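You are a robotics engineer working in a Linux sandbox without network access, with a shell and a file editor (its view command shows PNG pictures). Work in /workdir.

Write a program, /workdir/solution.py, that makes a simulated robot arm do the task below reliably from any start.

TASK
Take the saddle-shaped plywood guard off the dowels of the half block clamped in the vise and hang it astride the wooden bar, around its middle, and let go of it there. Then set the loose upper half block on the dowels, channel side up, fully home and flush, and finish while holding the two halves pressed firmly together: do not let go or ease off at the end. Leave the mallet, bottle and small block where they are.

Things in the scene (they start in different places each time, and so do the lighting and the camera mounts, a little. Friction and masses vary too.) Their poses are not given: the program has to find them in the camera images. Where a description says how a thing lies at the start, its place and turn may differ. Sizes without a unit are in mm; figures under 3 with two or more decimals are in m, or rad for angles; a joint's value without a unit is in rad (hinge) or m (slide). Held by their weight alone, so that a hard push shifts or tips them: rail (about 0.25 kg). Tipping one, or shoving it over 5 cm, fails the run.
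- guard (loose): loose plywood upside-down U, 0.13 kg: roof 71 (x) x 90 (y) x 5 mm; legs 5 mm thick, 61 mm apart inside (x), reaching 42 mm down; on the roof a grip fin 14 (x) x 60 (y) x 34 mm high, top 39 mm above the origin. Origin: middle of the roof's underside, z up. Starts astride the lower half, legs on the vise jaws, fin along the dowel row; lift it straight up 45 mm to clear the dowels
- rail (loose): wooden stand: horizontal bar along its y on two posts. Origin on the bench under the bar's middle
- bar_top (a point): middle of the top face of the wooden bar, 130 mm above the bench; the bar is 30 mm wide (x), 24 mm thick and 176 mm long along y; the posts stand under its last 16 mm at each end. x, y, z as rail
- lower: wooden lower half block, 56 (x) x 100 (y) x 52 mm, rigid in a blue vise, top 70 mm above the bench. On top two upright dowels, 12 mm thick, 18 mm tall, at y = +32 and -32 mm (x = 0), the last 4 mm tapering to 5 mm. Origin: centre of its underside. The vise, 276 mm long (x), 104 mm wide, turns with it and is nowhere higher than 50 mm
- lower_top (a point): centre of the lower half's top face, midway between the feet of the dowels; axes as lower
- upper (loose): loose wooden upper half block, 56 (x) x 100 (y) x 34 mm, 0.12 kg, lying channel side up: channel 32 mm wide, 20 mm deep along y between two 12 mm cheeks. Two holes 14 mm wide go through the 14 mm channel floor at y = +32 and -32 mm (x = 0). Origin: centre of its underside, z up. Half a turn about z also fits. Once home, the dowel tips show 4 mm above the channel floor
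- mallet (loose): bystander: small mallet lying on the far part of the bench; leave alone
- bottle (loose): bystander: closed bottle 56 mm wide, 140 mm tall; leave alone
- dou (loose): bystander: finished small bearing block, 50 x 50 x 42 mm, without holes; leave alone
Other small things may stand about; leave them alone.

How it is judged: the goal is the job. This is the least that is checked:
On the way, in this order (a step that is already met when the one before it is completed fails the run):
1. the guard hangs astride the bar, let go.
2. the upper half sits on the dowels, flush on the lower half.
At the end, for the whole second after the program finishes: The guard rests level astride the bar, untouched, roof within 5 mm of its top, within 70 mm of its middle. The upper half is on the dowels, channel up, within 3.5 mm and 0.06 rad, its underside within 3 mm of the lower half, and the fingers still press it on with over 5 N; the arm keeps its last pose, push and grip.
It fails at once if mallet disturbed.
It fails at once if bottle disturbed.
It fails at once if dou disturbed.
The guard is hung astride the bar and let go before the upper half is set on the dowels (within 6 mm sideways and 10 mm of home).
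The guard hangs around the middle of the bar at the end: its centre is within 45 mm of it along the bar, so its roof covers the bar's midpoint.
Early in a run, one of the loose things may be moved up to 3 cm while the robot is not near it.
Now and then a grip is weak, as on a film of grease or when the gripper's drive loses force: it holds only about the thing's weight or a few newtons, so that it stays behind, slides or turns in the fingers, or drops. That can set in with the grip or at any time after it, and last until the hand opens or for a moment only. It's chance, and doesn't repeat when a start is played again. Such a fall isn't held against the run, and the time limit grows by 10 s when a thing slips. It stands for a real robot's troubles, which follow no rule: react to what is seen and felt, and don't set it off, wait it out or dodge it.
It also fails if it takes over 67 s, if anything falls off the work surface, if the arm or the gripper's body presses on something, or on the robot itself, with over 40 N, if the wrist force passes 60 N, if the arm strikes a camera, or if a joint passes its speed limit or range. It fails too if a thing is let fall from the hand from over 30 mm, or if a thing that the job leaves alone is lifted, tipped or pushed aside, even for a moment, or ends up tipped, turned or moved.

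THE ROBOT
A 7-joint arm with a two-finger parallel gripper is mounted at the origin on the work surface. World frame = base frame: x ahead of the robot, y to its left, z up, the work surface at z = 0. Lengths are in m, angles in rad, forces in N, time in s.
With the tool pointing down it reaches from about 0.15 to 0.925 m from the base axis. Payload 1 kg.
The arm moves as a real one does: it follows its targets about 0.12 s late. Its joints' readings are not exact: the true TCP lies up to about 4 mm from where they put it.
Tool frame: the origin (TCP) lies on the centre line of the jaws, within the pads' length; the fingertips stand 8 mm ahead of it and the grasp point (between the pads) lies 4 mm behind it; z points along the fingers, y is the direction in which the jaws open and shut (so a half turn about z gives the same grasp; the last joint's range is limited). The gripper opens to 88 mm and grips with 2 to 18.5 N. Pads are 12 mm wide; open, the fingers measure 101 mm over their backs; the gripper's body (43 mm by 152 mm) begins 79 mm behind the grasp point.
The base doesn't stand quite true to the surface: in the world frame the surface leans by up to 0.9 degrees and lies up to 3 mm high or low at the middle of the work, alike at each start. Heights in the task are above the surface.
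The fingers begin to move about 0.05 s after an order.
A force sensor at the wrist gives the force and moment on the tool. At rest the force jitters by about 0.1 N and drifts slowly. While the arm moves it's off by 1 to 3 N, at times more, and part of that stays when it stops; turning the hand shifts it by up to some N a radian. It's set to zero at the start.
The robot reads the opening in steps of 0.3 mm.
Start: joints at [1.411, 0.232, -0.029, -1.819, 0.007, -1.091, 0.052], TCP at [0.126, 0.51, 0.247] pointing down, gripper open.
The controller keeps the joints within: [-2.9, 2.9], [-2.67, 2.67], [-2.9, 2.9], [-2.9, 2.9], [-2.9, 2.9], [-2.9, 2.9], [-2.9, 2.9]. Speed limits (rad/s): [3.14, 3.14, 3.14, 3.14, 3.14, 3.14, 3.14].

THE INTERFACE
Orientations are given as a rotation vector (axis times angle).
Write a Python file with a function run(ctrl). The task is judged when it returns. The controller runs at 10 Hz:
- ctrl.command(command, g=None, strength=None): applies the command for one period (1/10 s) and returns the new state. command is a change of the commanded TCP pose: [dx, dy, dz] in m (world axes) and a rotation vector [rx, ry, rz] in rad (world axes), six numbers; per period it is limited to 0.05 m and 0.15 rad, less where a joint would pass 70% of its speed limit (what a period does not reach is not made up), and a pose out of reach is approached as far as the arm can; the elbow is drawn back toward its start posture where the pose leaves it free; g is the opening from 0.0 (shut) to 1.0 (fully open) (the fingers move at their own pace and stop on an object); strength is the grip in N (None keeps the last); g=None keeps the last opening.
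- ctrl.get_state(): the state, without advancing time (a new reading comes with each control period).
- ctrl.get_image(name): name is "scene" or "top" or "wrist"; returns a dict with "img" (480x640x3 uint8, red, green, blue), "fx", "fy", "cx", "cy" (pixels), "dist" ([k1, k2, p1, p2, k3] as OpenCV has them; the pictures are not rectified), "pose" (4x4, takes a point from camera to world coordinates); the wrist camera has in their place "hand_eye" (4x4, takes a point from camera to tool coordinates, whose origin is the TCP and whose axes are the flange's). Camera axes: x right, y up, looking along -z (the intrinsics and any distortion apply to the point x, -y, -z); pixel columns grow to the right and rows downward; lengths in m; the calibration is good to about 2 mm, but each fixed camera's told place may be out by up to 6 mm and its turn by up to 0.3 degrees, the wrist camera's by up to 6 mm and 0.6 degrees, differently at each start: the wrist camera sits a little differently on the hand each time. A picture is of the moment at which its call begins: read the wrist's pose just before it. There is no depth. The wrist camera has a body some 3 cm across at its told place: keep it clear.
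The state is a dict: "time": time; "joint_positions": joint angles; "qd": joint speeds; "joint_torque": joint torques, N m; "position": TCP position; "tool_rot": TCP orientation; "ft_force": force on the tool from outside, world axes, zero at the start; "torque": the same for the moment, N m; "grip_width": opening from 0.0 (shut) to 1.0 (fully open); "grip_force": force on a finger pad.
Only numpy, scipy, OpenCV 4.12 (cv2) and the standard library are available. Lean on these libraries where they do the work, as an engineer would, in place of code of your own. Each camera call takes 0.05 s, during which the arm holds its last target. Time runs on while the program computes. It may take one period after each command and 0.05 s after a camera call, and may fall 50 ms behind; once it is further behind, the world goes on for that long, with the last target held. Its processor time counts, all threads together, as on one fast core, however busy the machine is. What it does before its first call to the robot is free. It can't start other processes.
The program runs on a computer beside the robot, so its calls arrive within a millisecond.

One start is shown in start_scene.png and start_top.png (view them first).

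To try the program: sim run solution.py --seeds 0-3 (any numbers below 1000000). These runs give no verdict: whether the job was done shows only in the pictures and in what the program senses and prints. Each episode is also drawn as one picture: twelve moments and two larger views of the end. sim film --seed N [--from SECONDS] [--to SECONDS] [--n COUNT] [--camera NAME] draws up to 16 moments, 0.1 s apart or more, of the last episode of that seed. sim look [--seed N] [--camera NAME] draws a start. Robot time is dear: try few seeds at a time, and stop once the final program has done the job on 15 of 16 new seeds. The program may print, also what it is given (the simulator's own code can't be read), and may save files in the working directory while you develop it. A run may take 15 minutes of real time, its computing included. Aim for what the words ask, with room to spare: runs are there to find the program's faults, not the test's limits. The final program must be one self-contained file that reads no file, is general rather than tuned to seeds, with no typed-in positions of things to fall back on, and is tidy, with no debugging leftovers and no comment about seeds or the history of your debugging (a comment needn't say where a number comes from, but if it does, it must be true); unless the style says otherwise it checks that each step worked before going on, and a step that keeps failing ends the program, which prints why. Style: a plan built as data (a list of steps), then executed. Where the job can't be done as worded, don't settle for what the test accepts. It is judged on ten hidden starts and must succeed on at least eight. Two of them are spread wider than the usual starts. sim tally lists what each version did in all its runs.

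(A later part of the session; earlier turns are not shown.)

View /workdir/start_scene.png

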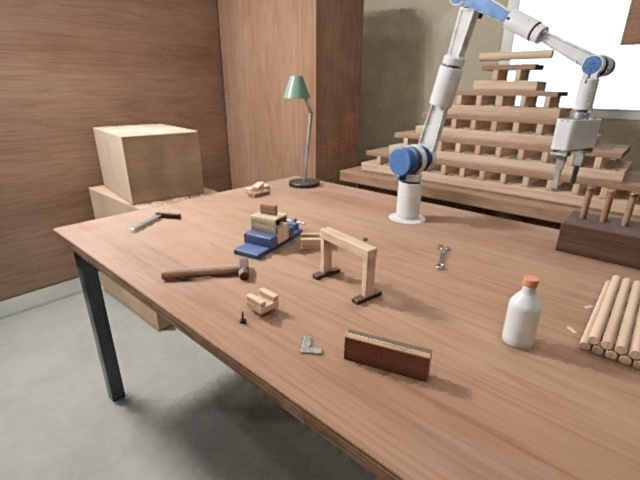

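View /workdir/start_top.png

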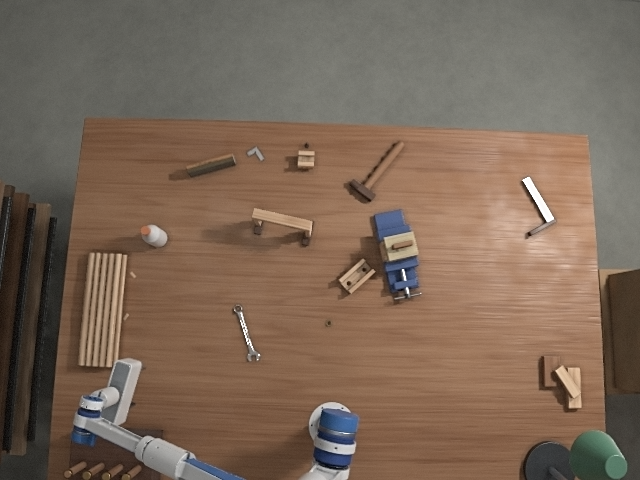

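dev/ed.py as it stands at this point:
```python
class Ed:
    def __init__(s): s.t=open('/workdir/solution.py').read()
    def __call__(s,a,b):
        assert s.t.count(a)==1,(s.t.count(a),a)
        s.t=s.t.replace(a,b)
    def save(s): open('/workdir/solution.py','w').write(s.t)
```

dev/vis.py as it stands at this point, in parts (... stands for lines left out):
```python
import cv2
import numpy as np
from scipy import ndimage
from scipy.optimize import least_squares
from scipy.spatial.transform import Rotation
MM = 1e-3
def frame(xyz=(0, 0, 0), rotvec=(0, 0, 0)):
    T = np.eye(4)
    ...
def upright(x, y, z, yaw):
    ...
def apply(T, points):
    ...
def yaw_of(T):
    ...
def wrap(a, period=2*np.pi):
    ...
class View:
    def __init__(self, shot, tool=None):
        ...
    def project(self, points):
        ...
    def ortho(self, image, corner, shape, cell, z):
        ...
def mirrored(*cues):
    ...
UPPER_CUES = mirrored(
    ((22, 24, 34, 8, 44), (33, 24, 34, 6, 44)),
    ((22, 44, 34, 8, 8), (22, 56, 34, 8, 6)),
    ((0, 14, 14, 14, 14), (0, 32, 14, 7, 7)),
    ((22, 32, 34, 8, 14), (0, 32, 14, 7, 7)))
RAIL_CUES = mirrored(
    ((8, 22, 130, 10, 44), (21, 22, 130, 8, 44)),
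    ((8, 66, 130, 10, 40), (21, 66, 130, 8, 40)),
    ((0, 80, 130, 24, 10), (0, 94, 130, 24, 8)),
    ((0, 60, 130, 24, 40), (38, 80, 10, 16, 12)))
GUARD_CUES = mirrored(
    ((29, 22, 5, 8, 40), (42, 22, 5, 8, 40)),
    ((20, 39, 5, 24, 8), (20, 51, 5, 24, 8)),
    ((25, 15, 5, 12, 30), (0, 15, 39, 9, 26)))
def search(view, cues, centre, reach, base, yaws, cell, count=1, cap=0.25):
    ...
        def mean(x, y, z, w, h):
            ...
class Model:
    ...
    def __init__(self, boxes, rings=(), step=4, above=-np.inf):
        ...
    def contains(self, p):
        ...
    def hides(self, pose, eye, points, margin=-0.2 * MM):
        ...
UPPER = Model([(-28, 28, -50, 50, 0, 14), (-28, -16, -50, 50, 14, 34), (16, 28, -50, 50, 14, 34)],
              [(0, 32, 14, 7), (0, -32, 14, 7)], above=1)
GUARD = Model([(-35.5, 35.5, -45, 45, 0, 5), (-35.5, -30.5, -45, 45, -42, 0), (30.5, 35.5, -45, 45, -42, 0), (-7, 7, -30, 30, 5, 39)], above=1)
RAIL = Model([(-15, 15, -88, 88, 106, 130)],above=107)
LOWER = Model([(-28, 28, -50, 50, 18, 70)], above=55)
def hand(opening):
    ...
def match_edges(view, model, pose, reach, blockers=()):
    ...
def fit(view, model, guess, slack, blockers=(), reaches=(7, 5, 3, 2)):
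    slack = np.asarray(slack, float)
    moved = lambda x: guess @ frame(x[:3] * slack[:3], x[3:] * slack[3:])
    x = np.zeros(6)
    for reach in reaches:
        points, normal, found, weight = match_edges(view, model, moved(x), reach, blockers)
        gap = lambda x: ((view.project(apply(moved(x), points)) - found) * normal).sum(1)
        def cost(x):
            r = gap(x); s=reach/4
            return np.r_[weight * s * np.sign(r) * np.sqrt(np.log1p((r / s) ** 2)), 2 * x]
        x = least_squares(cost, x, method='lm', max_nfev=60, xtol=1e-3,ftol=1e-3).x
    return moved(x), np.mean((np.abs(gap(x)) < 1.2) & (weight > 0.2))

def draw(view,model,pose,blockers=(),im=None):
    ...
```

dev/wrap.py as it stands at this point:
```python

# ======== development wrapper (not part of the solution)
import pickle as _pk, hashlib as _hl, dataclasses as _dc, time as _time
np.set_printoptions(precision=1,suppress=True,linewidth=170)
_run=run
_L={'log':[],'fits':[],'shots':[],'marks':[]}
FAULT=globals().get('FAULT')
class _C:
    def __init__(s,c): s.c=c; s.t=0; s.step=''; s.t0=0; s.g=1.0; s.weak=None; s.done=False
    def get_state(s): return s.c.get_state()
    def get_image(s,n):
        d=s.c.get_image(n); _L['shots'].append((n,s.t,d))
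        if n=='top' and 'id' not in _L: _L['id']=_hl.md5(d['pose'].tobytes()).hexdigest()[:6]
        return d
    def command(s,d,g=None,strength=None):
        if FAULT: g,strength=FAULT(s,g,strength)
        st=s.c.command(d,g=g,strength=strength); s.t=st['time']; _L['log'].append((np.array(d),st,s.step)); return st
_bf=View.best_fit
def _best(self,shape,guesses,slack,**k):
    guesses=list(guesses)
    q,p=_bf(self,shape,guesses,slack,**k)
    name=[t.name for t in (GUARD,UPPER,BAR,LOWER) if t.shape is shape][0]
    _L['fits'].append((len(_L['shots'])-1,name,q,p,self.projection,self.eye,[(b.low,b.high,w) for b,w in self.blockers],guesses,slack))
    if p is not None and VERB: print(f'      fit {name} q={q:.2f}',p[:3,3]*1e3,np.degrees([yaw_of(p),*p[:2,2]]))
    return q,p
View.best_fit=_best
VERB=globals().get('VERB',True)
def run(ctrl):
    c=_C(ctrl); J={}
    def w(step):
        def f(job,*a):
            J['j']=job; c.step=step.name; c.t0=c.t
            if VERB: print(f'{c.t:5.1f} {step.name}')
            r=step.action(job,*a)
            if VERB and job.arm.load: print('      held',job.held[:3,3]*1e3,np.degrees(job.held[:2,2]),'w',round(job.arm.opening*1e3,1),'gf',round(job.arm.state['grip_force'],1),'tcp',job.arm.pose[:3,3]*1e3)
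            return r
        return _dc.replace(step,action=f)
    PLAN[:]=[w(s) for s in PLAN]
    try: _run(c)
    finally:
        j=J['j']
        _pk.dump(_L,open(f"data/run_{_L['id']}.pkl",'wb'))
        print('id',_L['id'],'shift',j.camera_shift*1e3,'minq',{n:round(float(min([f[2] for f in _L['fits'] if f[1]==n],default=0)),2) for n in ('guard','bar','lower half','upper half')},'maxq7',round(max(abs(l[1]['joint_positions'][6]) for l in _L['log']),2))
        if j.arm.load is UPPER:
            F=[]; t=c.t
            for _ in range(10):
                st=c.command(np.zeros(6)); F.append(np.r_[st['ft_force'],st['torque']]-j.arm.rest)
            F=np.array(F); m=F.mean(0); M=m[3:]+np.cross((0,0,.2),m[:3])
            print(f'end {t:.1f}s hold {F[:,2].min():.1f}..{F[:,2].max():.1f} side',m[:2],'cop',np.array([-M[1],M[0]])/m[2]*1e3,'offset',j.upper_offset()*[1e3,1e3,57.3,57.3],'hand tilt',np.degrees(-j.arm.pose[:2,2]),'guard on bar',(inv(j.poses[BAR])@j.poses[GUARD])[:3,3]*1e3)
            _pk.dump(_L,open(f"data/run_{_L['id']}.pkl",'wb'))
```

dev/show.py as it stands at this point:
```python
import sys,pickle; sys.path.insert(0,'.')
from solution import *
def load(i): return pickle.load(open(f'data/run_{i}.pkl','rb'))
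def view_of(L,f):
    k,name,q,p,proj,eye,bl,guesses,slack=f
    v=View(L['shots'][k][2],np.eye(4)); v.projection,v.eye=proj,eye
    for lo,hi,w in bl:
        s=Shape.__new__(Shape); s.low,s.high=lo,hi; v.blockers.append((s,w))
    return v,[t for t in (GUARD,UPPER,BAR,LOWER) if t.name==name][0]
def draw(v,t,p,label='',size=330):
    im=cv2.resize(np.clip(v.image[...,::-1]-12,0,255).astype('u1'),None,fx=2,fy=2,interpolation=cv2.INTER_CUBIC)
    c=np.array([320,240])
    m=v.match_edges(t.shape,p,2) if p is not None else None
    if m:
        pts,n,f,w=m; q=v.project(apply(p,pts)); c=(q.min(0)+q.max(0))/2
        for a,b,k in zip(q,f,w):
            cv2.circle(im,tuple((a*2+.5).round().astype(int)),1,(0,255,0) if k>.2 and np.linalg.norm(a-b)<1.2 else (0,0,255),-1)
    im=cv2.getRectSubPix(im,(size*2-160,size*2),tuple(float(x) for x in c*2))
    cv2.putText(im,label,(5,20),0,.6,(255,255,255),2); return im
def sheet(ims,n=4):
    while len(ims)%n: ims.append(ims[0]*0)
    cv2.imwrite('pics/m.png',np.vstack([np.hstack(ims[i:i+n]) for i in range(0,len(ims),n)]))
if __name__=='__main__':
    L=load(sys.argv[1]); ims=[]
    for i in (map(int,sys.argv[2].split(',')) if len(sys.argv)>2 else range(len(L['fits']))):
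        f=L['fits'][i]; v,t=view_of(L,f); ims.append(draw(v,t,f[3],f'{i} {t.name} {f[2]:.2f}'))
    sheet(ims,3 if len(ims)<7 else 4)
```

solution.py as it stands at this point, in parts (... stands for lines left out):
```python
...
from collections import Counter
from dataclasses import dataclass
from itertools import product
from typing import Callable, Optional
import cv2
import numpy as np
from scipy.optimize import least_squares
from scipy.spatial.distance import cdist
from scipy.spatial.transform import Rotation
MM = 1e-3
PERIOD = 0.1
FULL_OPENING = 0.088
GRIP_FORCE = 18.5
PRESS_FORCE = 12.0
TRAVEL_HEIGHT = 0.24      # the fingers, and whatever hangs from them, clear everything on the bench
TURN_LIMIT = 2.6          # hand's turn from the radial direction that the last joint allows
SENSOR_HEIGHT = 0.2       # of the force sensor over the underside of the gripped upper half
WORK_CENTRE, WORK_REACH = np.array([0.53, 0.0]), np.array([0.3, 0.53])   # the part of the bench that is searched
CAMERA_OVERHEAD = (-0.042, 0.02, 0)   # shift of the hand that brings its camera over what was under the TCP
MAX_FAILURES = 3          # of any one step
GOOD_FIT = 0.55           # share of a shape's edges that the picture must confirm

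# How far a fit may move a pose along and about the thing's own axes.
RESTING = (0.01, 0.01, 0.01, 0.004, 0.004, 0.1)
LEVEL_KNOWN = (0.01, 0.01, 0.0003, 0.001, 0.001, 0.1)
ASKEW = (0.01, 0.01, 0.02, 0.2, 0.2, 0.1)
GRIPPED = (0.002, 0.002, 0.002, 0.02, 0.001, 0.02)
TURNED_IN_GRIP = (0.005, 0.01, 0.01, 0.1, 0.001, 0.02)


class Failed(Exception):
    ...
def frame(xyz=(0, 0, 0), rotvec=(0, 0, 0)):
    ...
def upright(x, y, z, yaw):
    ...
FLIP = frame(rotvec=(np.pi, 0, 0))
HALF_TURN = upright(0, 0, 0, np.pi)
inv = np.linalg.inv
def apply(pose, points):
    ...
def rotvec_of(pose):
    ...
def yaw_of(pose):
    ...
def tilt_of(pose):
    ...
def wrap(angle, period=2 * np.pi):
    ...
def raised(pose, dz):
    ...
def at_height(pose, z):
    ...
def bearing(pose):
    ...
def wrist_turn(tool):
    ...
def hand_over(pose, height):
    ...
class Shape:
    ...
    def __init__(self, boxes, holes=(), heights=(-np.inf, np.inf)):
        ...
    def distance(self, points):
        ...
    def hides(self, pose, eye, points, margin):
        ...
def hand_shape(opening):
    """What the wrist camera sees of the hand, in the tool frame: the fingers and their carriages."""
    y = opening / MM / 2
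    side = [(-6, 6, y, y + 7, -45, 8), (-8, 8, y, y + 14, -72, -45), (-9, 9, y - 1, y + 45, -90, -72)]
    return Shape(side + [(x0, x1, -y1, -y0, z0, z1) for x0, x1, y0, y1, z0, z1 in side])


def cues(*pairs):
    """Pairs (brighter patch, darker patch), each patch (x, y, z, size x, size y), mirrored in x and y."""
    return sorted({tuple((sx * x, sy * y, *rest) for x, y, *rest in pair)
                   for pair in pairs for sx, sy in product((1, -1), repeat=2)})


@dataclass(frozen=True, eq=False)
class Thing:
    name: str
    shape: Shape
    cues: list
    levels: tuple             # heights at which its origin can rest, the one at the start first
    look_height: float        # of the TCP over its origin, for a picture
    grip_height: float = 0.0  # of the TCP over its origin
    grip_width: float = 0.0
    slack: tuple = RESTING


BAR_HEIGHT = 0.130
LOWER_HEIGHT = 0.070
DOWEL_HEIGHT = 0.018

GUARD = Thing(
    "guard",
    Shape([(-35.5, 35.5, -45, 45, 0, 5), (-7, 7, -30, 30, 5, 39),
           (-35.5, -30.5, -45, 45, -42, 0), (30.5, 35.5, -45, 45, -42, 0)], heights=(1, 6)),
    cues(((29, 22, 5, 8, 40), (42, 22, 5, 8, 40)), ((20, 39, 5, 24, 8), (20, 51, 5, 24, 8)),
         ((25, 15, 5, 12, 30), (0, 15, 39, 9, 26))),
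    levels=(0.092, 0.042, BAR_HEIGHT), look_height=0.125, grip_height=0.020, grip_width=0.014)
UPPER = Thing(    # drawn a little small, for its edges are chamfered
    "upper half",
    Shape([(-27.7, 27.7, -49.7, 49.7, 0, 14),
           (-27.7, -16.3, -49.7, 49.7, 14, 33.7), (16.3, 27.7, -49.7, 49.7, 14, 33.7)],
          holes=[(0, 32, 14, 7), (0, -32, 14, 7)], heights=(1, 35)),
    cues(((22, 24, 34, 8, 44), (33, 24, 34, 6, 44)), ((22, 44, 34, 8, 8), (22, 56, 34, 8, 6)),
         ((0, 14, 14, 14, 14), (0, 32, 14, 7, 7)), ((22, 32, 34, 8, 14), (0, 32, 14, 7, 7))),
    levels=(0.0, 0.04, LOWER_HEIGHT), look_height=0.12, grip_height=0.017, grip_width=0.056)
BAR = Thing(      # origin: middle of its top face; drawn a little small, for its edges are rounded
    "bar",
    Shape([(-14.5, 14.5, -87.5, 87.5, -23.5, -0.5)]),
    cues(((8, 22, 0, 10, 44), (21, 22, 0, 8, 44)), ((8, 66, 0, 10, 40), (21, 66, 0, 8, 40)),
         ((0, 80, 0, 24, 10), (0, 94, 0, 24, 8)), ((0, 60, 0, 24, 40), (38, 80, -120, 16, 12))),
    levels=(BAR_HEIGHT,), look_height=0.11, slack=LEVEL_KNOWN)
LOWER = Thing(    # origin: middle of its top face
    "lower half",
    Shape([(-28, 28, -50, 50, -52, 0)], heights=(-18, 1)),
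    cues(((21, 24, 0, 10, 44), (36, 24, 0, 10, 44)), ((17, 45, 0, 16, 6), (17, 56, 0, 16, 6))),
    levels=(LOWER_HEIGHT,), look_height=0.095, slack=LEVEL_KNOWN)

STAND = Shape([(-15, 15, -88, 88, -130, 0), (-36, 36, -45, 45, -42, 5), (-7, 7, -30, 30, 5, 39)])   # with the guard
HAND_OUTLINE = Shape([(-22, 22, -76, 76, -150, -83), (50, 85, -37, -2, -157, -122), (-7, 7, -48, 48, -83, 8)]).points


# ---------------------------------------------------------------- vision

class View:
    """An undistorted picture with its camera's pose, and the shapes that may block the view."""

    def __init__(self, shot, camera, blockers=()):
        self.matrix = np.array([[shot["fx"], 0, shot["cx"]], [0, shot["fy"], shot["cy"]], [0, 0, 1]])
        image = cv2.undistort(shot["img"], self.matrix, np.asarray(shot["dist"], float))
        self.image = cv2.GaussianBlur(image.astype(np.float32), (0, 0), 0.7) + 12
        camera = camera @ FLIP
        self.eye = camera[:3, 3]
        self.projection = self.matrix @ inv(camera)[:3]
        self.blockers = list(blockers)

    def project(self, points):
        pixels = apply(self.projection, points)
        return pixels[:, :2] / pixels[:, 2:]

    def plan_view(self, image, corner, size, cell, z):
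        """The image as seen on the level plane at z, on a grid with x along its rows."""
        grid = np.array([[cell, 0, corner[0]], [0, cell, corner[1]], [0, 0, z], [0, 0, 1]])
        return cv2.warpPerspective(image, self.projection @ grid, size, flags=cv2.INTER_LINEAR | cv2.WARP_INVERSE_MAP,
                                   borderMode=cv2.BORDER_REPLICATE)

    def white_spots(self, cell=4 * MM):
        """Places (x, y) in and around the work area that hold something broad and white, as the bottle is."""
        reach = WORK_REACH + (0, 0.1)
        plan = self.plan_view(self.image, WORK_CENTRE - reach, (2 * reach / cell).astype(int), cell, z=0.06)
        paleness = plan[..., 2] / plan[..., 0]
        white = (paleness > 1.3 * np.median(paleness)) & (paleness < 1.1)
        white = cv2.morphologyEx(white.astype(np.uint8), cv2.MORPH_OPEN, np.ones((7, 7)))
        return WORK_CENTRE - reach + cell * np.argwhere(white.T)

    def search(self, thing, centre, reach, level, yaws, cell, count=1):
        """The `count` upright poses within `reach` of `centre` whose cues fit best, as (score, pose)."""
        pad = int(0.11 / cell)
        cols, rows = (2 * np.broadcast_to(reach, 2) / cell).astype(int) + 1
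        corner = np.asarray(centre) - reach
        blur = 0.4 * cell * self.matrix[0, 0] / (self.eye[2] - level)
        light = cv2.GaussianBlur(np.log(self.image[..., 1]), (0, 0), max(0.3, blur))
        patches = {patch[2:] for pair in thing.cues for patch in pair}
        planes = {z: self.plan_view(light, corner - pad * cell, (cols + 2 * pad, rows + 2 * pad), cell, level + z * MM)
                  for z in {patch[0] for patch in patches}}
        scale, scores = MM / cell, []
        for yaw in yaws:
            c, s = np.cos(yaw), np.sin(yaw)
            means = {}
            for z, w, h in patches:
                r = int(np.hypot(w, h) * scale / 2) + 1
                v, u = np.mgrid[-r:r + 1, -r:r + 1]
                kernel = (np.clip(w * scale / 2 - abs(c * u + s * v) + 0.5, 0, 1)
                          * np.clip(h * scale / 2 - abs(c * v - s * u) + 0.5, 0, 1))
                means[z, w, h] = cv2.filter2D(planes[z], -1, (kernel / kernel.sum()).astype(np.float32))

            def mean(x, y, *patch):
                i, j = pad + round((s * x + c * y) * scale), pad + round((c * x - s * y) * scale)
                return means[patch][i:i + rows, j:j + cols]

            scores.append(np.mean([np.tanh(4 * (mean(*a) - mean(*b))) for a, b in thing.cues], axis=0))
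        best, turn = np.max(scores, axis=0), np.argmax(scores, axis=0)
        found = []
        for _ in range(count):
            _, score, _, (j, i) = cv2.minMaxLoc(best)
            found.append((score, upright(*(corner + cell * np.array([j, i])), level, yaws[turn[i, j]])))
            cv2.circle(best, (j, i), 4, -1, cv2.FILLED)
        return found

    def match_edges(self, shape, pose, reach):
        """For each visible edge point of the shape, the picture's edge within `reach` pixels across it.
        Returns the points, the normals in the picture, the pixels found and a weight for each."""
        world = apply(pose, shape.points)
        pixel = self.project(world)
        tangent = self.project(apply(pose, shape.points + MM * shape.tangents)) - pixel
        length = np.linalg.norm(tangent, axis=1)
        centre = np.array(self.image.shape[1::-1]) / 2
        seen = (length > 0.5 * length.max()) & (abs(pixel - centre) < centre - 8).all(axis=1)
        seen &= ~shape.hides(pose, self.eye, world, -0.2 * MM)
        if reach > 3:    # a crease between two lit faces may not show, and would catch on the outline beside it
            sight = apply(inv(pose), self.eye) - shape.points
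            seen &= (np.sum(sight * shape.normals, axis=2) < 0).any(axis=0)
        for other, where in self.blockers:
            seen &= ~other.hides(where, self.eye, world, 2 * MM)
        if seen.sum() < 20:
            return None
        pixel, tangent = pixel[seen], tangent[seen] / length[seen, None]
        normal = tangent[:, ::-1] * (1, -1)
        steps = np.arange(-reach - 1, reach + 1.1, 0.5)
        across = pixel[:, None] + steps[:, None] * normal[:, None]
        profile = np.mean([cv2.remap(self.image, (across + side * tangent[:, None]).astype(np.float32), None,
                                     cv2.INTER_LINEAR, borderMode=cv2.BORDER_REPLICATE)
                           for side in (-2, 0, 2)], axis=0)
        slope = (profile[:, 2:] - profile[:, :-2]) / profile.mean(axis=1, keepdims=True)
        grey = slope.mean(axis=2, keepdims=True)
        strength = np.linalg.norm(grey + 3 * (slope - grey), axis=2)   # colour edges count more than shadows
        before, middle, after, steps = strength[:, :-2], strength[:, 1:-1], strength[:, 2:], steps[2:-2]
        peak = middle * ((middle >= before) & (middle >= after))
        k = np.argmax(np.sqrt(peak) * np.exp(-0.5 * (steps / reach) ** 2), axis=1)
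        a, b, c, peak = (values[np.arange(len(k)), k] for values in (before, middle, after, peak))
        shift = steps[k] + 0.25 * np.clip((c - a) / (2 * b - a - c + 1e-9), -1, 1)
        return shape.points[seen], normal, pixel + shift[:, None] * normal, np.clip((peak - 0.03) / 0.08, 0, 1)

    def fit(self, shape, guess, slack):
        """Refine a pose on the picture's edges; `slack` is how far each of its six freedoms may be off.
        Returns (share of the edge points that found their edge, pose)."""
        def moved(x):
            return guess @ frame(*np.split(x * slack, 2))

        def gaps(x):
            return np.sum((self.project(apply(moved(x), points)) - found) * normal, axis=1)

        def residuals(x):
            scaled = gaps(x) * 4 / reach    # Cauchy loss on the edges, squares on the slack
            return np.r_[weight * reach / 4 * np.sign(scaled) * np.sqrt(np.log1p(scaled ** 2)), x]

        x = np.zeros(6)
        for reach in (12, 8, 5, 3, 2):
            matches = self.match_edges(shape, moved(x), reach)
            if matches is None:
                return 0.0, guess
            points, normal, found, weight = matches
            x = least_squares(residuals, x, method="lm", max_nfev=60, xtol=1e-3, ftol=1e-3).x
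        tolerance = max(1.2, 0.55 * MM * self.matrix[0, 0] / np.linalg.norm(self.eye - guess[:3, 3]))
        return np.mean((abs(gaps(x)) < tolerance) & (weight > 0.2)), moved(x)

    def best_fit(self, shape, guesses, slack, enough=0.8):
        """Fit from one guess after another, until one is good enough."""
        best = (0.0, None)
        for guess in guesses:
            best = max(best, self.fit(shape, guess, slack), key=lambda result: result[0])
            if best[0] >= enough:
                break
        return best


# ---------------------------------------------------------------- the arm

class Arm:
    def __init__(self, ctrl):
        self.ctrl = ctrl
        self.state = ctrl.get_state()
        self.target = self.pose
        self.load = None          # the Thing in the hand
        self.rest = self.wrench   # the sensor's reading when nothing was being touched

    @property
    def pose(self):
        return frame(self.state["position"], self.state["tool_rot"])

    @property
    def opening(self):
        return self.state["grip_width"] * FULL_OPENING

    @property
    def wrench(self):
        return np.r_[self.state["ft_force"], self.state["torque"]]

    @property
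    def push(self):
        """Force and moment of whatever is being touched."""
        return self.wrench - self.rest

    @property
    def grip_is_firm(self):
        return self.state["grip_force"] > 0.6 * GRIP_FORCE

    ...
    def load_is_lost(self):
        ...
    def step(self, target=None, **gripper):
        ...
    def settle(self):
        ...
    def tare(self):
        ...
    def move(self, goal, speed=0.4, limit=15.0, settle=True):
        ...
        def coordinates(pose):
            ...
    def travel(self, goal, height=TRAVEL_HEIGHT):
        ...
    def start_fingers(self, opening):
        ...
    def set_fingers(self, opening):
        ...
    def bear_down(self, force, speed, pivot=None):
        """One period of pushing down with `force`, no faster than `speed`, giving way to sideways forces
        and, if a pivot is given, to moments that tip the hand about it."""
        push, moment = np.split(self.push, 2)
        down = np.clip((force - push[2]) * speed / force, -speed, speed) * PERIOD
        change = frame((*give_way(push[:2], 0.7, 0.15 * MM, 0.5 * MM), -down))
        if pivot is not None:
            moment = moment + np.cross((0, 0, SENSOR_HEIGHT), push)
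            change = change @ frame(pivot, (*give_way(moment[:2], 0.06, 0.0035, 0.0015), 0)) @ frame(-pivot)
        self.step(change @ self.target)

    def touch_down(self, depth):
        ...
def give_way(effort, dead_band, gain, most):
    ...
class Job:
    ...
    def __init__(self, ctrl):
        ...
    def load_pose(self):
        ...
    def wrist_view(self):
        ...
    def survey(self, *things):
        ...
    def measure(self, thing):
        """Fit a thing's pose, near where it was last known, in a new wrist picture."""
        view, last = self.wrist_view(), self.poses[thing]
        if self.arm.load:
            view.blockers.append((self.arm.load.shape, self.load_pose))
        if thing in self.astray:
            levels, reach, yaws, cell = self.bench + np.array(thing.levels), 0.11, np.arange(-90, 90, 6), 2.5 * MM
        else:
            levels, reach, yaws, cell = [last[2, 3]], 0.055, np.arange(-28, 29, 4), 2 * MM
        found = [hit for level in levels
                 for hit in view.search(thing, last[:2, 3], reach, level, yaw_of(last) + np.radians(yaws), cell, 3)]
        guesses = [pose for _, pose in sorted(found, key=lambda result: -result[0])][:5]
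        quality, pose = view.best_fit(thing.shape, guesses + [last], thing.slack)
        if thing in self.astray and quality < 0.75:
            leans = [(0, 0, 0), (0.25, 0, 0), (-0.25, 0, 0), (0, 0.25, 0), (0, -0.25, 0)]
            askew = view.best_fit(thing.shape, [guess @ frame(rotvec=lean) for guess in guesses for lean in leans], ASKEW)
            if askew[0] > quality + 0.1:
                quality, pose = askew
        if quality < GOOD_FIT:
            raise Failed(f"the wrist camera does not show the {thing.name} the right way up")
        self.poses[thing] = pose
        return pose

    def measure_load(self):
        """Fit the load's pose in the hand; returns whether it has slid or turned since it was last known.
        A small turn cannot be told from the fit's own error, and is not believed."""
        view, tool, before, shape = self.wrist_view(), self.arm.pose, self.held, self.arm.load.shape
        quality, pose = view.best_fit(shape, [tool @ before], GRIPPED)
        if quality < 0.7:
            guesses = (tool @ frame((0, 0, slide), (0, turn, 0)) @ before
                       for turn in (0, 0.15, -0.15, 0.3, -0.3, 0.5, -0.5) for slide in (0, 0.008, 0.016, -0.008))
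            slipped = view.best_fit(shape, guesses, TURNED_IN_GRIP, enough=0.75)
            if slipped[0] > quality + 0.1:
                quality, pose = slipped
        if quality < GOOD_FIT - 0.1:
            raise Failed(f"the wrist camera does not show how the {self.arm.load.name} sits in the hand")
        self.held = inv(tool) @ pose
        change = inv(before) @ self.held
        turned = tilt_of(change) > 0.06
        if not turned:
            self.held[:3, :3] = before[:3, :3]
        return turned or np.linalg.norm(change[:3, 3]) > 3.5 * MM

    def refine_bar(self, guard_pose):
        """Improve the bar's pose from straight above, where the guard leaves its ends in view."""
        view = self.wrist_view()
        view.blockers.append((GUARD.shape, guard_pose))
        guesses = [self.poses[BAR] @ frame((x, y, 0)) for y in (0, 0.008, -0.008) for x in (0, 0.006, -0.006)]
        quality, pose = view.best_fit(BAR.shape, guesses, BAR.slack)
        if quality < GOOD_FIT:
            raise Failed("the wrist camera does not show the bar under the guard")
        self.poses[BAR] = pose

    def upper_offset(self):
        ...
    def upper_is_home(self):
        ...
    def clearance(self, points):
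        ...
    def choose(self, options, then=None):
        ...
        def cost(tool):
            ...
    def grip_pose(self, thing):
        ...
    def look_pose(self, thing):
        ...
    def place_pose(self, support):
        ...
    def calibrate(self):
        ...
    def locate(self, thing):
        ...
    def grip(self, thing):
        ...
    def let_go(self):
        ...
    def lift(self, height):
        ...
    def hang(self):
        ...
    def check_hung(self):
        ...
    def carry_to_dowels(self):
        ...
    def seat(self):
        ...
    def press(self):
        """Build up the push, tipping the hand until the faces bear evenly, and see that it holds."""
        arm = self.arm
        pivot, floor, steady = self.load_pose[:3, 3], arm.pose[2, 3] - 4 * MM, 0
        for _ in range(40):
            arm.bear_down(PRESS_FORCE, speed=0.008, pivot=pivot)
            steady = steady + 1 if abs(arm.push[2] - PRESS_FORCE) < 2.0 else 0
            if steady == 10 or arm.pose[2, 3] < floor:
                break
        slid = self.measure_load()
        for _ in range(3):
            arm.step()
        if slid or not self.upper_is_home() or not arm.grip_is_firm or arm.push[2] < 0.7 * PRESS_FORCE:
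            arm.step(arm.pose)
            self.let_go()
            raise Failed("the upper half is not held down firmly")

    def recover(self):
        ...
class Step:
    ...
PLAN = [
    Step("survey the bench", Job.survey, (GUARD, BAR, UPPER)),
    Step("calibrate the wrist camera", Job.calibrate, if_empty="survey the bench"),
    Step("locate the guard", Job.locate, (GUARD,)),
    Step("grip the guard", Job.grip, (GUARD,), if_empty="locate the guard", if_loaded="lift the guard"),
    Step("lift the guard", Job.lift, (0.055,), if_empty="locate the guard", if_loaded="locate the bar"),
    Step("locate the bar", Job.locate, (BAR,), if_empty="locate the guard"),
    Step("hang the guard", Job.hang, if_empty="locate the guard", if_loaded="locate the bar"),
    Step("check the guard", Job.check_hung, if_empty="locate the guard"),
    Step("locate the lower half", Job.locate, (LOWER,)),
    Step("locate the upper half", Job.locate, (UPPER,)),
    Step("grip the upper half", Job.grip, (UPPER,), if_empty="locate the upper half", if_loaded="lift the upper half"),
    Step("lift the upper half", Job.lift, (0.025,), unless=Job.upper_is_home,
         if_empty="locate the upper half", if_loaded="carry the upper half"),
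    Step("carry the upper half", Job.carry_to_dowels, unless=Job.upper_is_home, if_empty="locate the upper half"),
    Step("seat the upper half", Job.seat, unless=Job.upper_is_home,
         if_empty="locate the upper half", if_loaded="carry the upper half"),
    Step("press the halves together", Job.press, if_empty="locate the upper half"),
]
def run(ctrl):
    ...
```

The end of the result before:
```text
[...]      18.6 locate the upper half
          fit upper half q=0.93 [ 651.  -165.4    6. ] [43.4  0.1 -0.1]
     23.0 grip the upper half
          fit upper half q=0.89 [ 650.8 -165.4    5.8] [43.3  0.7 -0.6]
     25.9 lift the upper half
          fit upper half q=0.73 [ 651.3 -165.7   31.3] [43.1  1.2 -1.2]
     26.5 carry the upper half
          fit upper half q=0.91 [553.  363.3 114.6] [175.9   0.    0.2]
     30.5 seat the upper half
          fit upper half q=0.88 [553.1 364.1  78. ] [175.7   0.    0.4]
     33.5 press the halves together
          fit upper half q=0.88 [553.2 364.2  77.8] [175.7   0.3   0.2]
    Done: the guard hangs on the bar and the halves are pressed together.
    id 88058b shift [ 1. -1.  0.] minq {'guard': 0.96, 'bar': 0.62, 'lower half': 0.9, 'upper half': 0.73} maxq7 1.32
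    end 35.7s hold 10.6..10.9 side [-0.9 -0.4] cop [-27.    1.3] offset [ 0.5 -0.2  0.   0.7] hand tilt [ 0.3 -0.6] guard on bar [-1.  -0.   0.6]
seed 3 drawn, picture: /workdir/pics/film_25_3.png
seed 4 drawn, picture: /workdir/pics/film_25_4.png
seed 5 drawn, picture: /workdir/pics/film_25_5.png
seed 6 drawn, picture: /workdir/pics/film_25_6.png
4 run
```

```bash
cd /workdir; cat > dev/pick.py <<'E'
import sys; sys.path.insert(0,'dev')
from show import *
ims=[]
for a in sys.argv[1:]:
    r,name,idx=a.split(':'); L=load(r); fs=[f for f in L['fits'] if f[1].startswith(name)]
    for i in map(int,idx.split(',')):
        f=fs[i]; v,t=view_of(L,f); ims.append(draw(v,t,f[3],f'{r} {name}{i} {f[2]:.2f}',330))
sheet(ims,4 if len(ims)>6 else 3)
E
python3 dev/pick.py f6b851:guard:3,4,5 fa45df:guard:5 fa45df:bar:0,1,3 88058b:bar:0 fa45df:lower:0 fa45df:upper:0,1 02ba64:upper:0
```

View /workdir/pics/m.png

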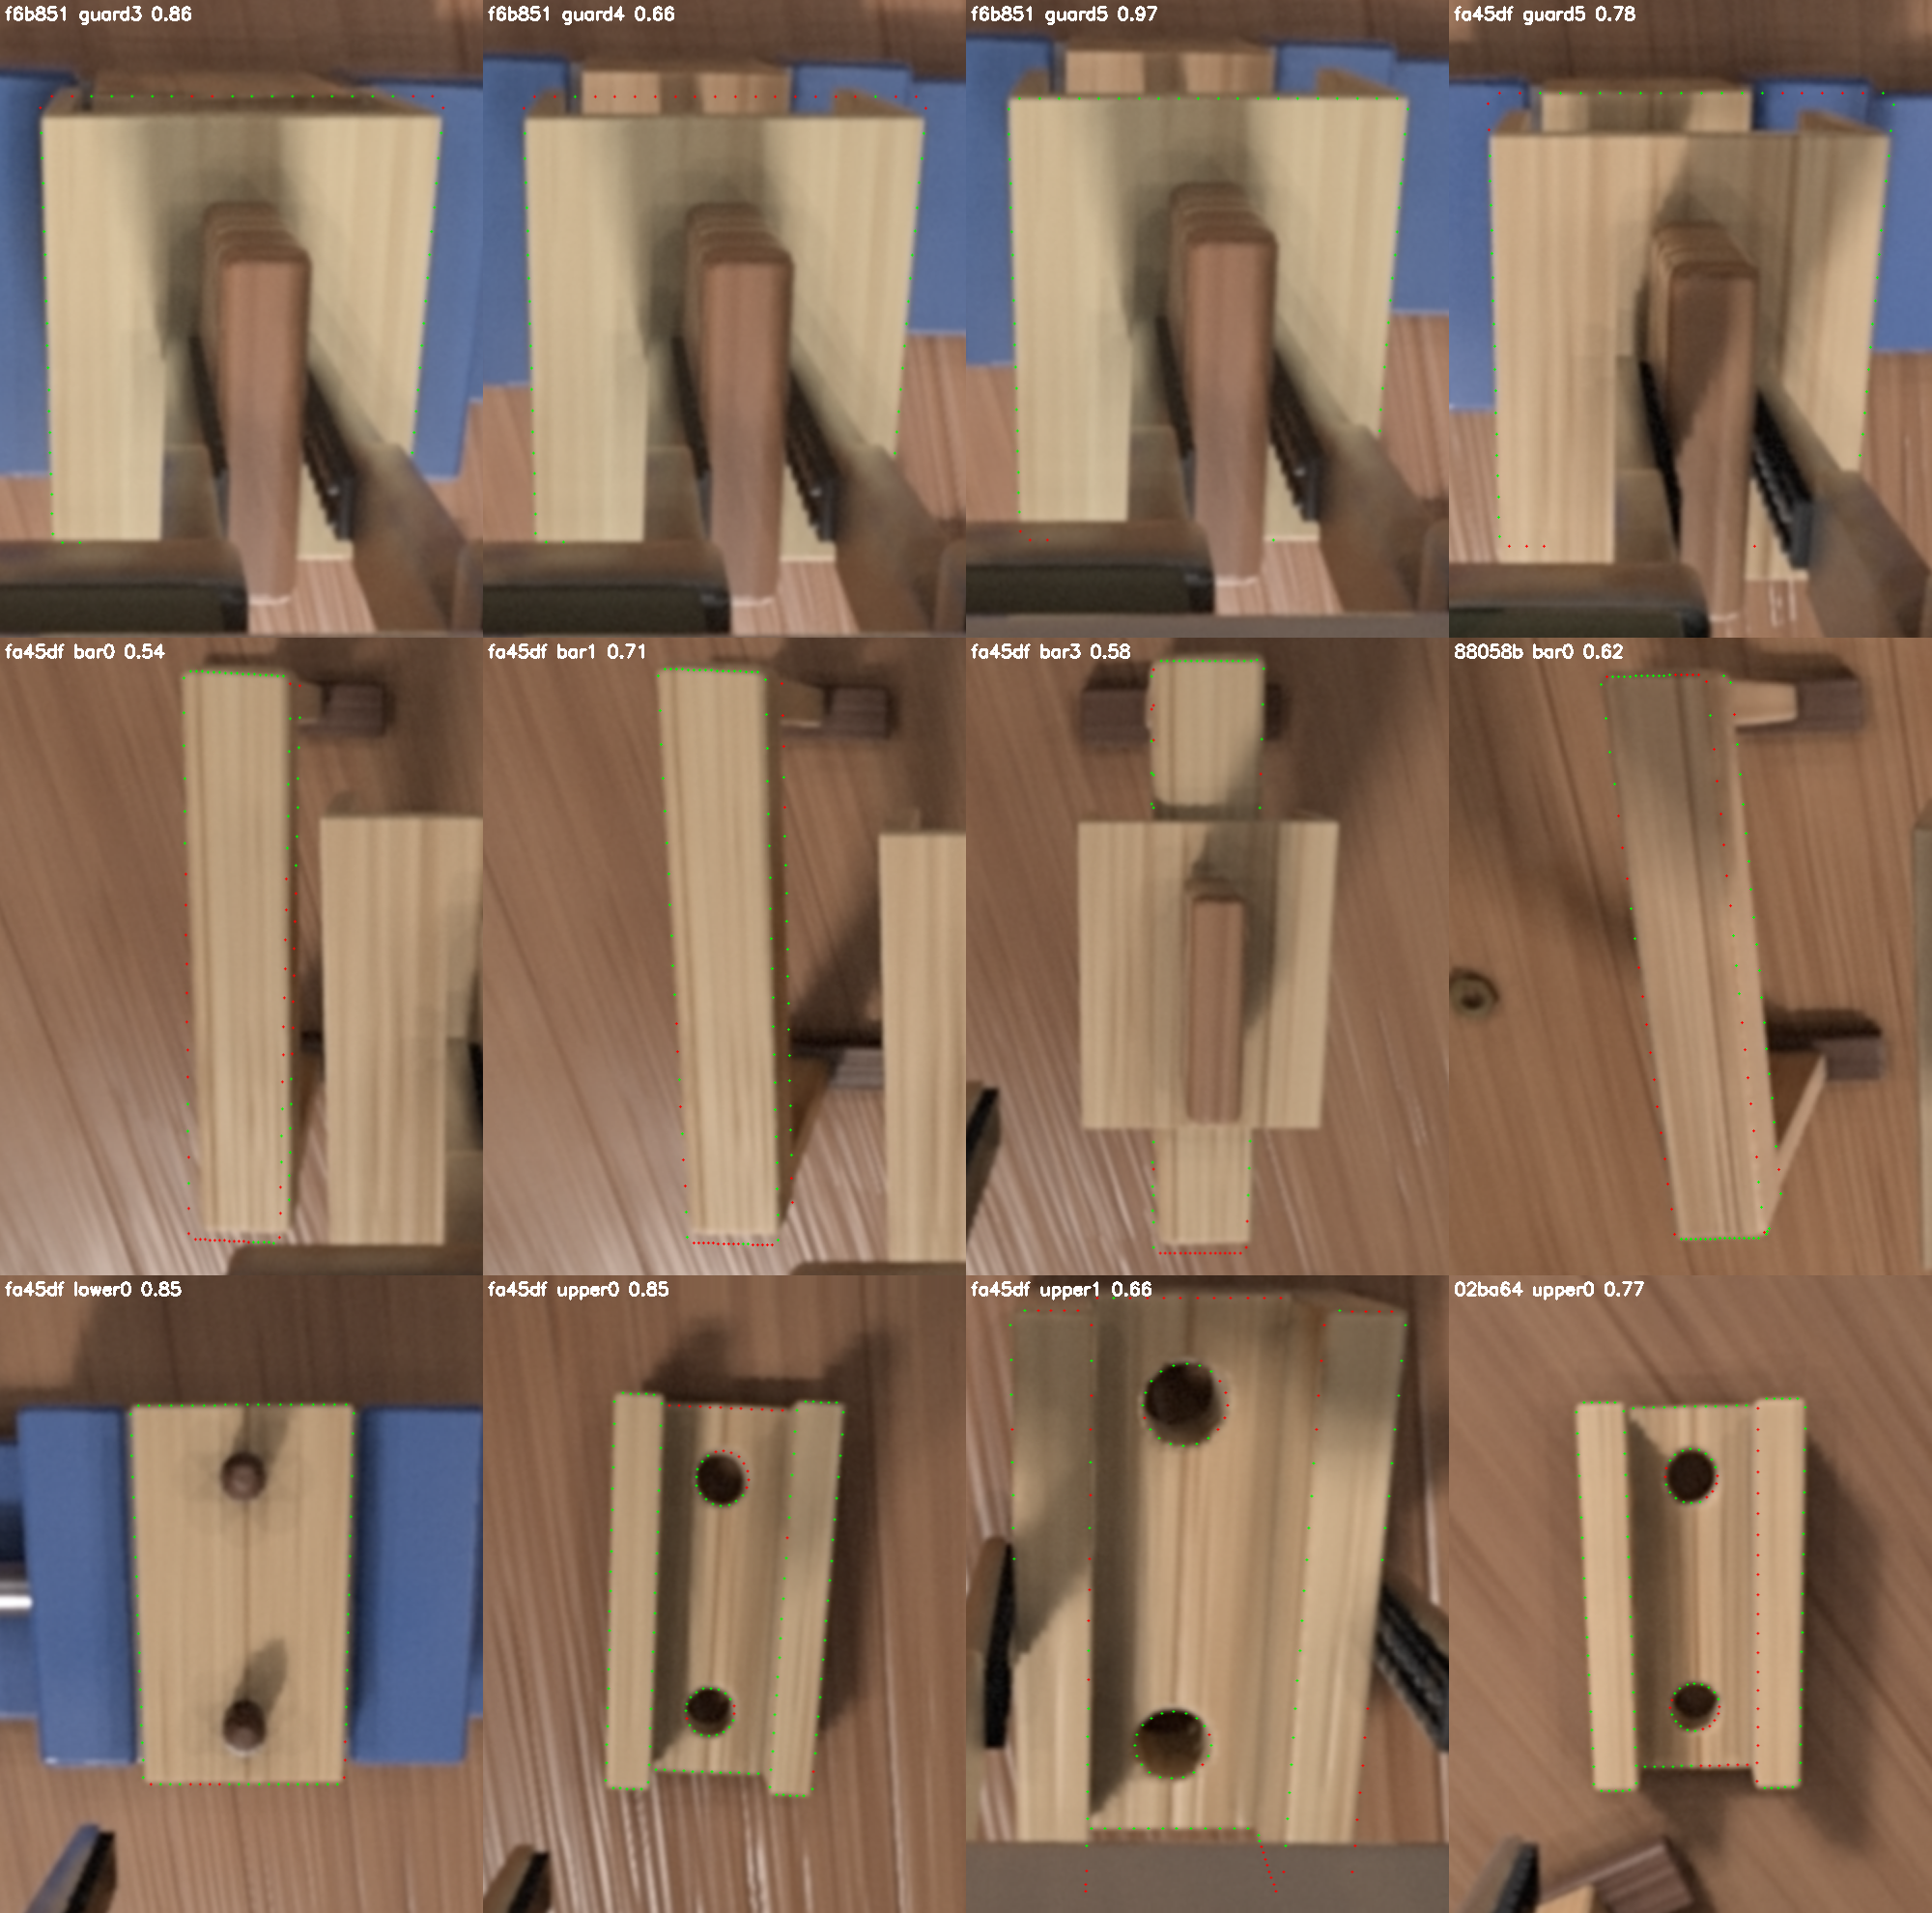

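```bash
cd /workdir; python3 - <<'E'
import sys; sys.path.insert(0,'dev')
from ed import Ed
rep=Ed()
rep("heights=(1, 6))","heights=(-1, 6))")
rep("(-9, 9, y - 1, y + 45, -90, -72)","(-12, 12, y - 2, y + 45, -90, -72)")
rep("the fingers and their carriages.","the fingers, their carriages and the body.")
rep("""    side = [(-6, 6, y, y + 7, -45, 8), (-8, 8, y, y + 14, -72, -45), (-12, 12, y - 2, y + 45, -90, -72)]
""","""    side = [(-6, 6, y, y + 7, -45, 8), (-8, 8, y, y + 14, -72, -45), (-12, 12, y - 2, y + 45, -90, -72),
            (-22, 22, 0, 76, -150, -90)]
""")
rep("0.01, 0.01, 0.0003, 0.001","0.01, 0.01, 0.0006, 0.001")
rep("GOOD_FIT = 0.55 ","GOOD_FIT = 0.5  ")
rep("""        if reach > 3:    # a crease between two lit faces may not show, and would catch on the outline beside it
            sight = apply(inv(pose), self.eye) - shape.points
            seen &= (np.sum(sight * shape.normals, axis=2) < 0).any(axis=0)
""","""        sight = apply(inv(pose), self.eye) - shape.points
        crease = (np.sum(sight * shape.normals, axis=2) > 0).all(axis=0)
        if reach > 3:    # a crease between two lit faces may not show, and would catch on the outline beside it
            seen &= ~crease
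""")
rep("""the pixels found and a weight for each.""","""the pixels found, their weights and which are creases.""")
rep("""        return shape.points[seen], normal, pixel + shift[:, None] * normal, np.clip((peak - 0.03) / 0.08, 0, 1)
""","""        weight = np.clip((peak - 0.03) / 0.08, 0, 1)
        return shape.points[seen], normal, pixel + shift[:, None] * normal, weight, crease[seen]
""")
rep("points, normal, found, weight = matches","points, normal, found, weight, crease = matches")
rep("return np.mean((abs(gaps(x)) < tolerance) & (weight > 0.2)), moved(x)","return np.average((abs(gaps(x)) < tolerance) & (weight > 0.2), weights=1 - 0.5 * crease), moved(x)")
rep("def fit(self, shape, guess, slack):","def fit(self, shape, guess, slack, reaches=(12, 8, 5, 3, 2)):")
rep("for reach in (12, 8, 5, 3, 2):","for reach in reaches:")
rep("quality, pose = view.best_fit(shape, [tool @ before], GRIPPED)","quality, pose = view.fit(shape, tool @ before, GRIPPED, reaches=(5, 3, 2))")
rep("if quality < GOOD_FIT - 0.1:","if quality < GOOD_FIT:")
rep("""    @property
    def grip_is_firm""","""    @property
    def tipping_moment(self):
        \"\"\"Moment of the push about the middle of the gripped upper half's underside, in x and y.\"\"\"
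        return (self.push[3:] + np.cross((0, 0, SENSOR_HEIGHT), self.push[:3]))[:2]

    @property
    def grip_is_firm""")
rep("        push, moment = np.split(self.push, 2)\n","        push = self.push\n")
rep("""            moment = moment + np.cross((0, 0, SENSOR_HEIGHT), push)
            change = change @ frame(pivot, (*give_way(moment[:2], 0.06, 0.0035, 0.0015), 0)) @ frame(-pivot)
""","""            tip = give_way(self.tipping_moment, 0.05, 0.0045, 0.0015)
            change = change @ frame(pivot, (*tip, 0)) @ frame(-pivot)
""")
rep("""            steady = steady + 1 if abs(arm.push[2] - PRESS_FORCE) < 2.0 else 0
            if steady == 10 or arm.pose[2, 3] < floor:
                break
        slid = self.measure_load()
""","""            even = abs(arm.push[2] - PRESS_FORCE) < 2.0 and np.linalg.norm(arm.tipping_moment) < 0.2
            steady = steady + 1 if even else 0
            if steady == 6 or arm.pose[2, 3] < floor:
                break
        self.measure_load()
""")
rep("""        if slid or not self.upper_is_home() or not arm.grip_is_firm or arm.push[2] < 0.7 * PRESS_FORCE:
""","""        holds = arm.pose[2, 3] > floor and arm.grip_is_firm and arm.push[2] > 0.7 * PRESS_FORCE
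        if not (holds and self.upper_is_home()):
""")
rep.save()
w=open('dev/wrap.py').read()
w=w.replace("""_bf=View.best_fit
def _best(self,shape,guesses,slack,**k):
    guesses=list(guesses)
    q,p=_bf(self,shape,guesses,slack,**k)
""","""_bf=View.best_fit; _ft=View.fit
def _fit(self,shape,guess,slack,**k):
    r=_ft(self,shape,guess,slack,**k)
    return _rec(self,shape,[guess],slack,*r) if k else r
View.fit=_fit
def _best(self,shape,guesses,slack,**k):
    guesses=list(guesses)
    return _rec(self,shape,guesses,slack,*_bf(self,shape,guesses,slack,**k))
def _rec(self,shape,guesses,slack,q,p):
""")
open('dev/wrap.py','w').write(w)
s=open('dev/show.py').read().replace("pts,n,f,w=m;","pts,n,f,w,_=m;"); open('dev/show.py','w').write(s)
E
cat > dev/replay.py <<'E'
import sys,glob; sys.path.insert(0,'dev')
from show import *
np.set_printoptions(precision=1,suppress=True,linewidth=200)
for r in sys.argv[1:] or [g[9:15] for g in sorted(glob.glob('data/run_*'))]:
  L=load(r); last=None; h=None; out={}; prev=None
  for i,f in enumerate(L['fits']):
    if f[0]==last: continue
    last=f[0]; v,t=view_of(L,f)
    lo,hi,tool=f[6][0]; v.blockers[0]=(hand_shape(2*lo[0,1]),tool)
    if f[8][0]<.006:
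        if prev!=('hand',t): h=inv(tool)@f[7][0] if prev!=('bar',BAR) else h
        q,p=v.fit(t.shape,tool@h,GRIPPED,(5,3,2)); g=inv(tool)@p
        out.setdefault('hand '+t.name,[]).append(f'{q:.2f}{np.r_[g[:3,3]*1e3,np.degrees(g[0,2])]}'); prev=('hand',t)
    else:
        q,p=v.best_fit(t.shape,f[7],t.slack)
        out.setdefault(t.name,[]).append(f'{q:.2f}{np.r_[p[:3,3]*1e3,np.degrees(yaw_of(p))]}'); prev=('bar',BAR) if t is BAR else None
  print(r)
  for k,x in out.items(): print('  ',k,*x[:6])
E
python3 dev/replay.py
```

```text
02ba64
   guard 1.00[ 524.5 -319.    98.     1.9] 1.00[ 525.1 -319.1   97.8    1.9] 1.00[ 524.7 -319.4   97.8    1.8] 0.97[582.8 183.9 134.3 -12. ]
   hand guard 0.89[ 0.2  0.1 21.3  0.3] 0.84[ 0.3  0.1 21.5  0.3] 0.85[ 0.2 -0.1 21.6  0.5] 0.85[ 0.1  0.  22.   0.7]
   bar 0.95[582.3 181.7 135.8 -12.4] 0.92[582.2 183.  135.8 -12.1] 1.00[583.3 182.6 135.3 -12.3]
   lower half 0.91[ 524.2 -321.5   75.4    2.5]
   upper half 0.83[472.9  48.6   7.3 -36.3]
   hand upper half 0.87[ 0.2 -0.3 18.2  0.7] 0.88[ 0.3 -0.3 18.3  0.9] 0.82[ 0.2 -0.3 18.2  0.8] 0.86[ 0.2 -0.3 18.2  1.1] 0.84[ 0.1 -0.3 18.   1.3]
27efcf
   guard 1.00[537.4 -32.3  94.8 -13.7] 1.00[541.5 -37.7  94.3 -13.6] 1.00[542.1 -33.3  94.3 -13.7] 0.98[ 632.9 -227.7  129.4  -15.6]
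   hand guard 0.90[-0.3 -0.4 20.6 -0.5] 0.92[-0.4 -0.2 21.  -0.6] 0.87[-1.5 -0.  22.  -0.7] 0.84[-1.6 -0.  22.2 -0.4]
   bar 0.84[ 632.7 -226.7  129.1  -15.9]
   lower half 1.00[541.8 -32.8  71.3 -14.7]
   upper half 0.95[537.8 396.9   3.4 -29.3] 0.95[537.1 397.    3.3 -29.2]
   hand upper half 0.93[ 0.1 -0.2 17.   0.1] 0.87[ 0.1 -0.2 17.1  0. ] 0.89[ 0.1 -0.3 17.3 -0.2] 0.83[ 0.4 -0.3 17.3 -0.5] 0.85[ 0.4 -0.4 17.2 -0.5]
761912
   guard 1.00[532.9 257.   97.  -15.9] 1.00[535.8 252.1  96.5 -16. ] 1.00[536.7 255.9  96.6 -16. ] 0.95[ 584.1 -274.   132.6    7.5]
   hand guard 0.85[-0.9  1.  21.5  0. ] 0.85[-0.3  1.1 21.7  0.3] 0.80[-0.4  1.1 22.2  0.3]
   bar 0.92[ 584.1 -273.4  131.4    7.4]
   lower half 1.00[537.3 253.4  73.5 -16.9]
   upper half 0.96[633.8  93.5   5.5 -59. ]
   hand upper half 0.90[-0.1  1.2 17.5  0.9] 0.83[-0.1  1.2 17.5  1. ] 0.83[-0.1  1.2 17.8  0.9] 0.84[-0.7  1.2 17.5  2.9]
83059e
   guard 1.00[ 535.8 -169.9   95.2   14.3] 1.00[ 544.1 -169.5   95.8   14.3] 1.00[ 540.1 -173.8   96.2   14.3] 0.96[529.  217.  133.9  -4.1]
   hand guard 0.75[ 0.6  0.6 21.1  0.4] 0.78[ 0.6  0.6 21.2  0.2] 0.89[ 0.5  0.7 21.8  0.7] 0.89[ 0.5  0.8 21.9  0.6]
   bar 0.89[528.8 215.5 134.   -3.8] 0.80[529.  215.3 134.1  -3.8] 0.91[528.7 216.  134.   -3.9] 0.90[528.3 216.2 134.2  -3.2]
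   lower half 1.00[ 538.5 -172.7   73.6   14.9]
   upper half 0.98[605.   74.    4.1 -71.8]
   hand upper half 0.89[ 1.   0.4 16.4  0.2] 0.83[ 1.   0.5 16.5  0.2] 0.85[ 1.1  0.6 16.6  0.6] 0.82[ 0.9  0.9 17.3  0.9] 0.83[ 0.8  0.9 17.2  1. ]
88058b
   guard 1.00[552.1 364.9  99.6  -5.3] 1.00[554.1 364.9 100.1  -5.3] 1.00[553.1 365.9 100.1  -5.3] 0.95[452.   48.7 137.5  -6.3]
   hand guard 0.82[ 0.1 -0.  21.7  0.2] 0.84[ 0.   0.2 21.8  0.1] 0.84[-0.3  0.5 22.5  0.7] 0.83[-0.2  0.4 22.2  0.3]
   bar 0.70[450.8  49.9 137.2  -6.2] 0.81[450.9  48.8 137.8  -7.1] 0.76[453.6  48.7 136.9  -6.1]
   lower half 0.78[552.6 363.9  77.3  -4.4]
   upper half 0.91[ 651.  -165.4    6.    43.4]
   hand upper half 0.90[-0.2  0.2 17.4  0.9] 0.82[ 0.4  0.1 17.1  1.6] 0.90[ 0.1  0.2 16.9  0.2] 0.90[ 0.2  0.3 17.2  0.5] 0.91[ 0.1  0.3 17.1  0.8]
f6b851
   guard 1.00[673.8   5.6  89.4 -13.6] 1.00[672.4   5.7  89.  -13.6] 1.00[673.    5.1  89.2 -13.5] 1.00[674.5   8.8  89.4 -13.2] 1.00[674.6   8.8  89.3 -13.1] 1.00[673.7   5.   89.1 -13.3]
   hand guard 0.77[-0.3  0.1 21.5  0.1] 0.82[-0.3  0.2 21.7  0.1] 0.77[-0.4  0.  21.7  0.2] 0.77[-0.4  0.2 21.9  0. ] 0.77[-0.3  0.1 21.5  0. ] 0.80[-0.4  0.2 21.7 -0. ]
fa45df
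   guard 1.00[420.1 262.1  95.1  -8.4] 0.88[418.6 267.9  95.2  -8.4] 0.89[416.4 264.1  95.4  -8.5] 0.90[529.1 -77.7 129.8 -17.5]
   hand guard 0.83[-0.3 -1.1 22.2 -0.1] 0.77[-0.7 -1.  22.4 -0.2] 0.67[-0.6 -0.7 19.4  0.5] 0.84[-1.3 -1.  22.8  1.3]
   bar 0.56[529.2 -77.  133.8 -18. ] 0.70[530.9 -77.1 133.1 -16.8] 0.88[528.5 -78.3 133.2 -17.5] 0.57[529.6 -78.5 133.2 -16.6]
   lower half 1.00[414.7 261.3  71.9  -8.2]
   upper half 0.86[ 490.1 -339.5    1.7   -9.9]
   hand upper half 0.76[-0.6 -0.9 18.1 -0.1] 0.75[-0.8 -0.7 18.8 -0. ] 0.76[-0.6 -0.8 18.2 -0.2] 0.81[-0.5 -0.8 18.2 -0.4] 0.80[-0.5 -0.8 18.2 -0.3]
```

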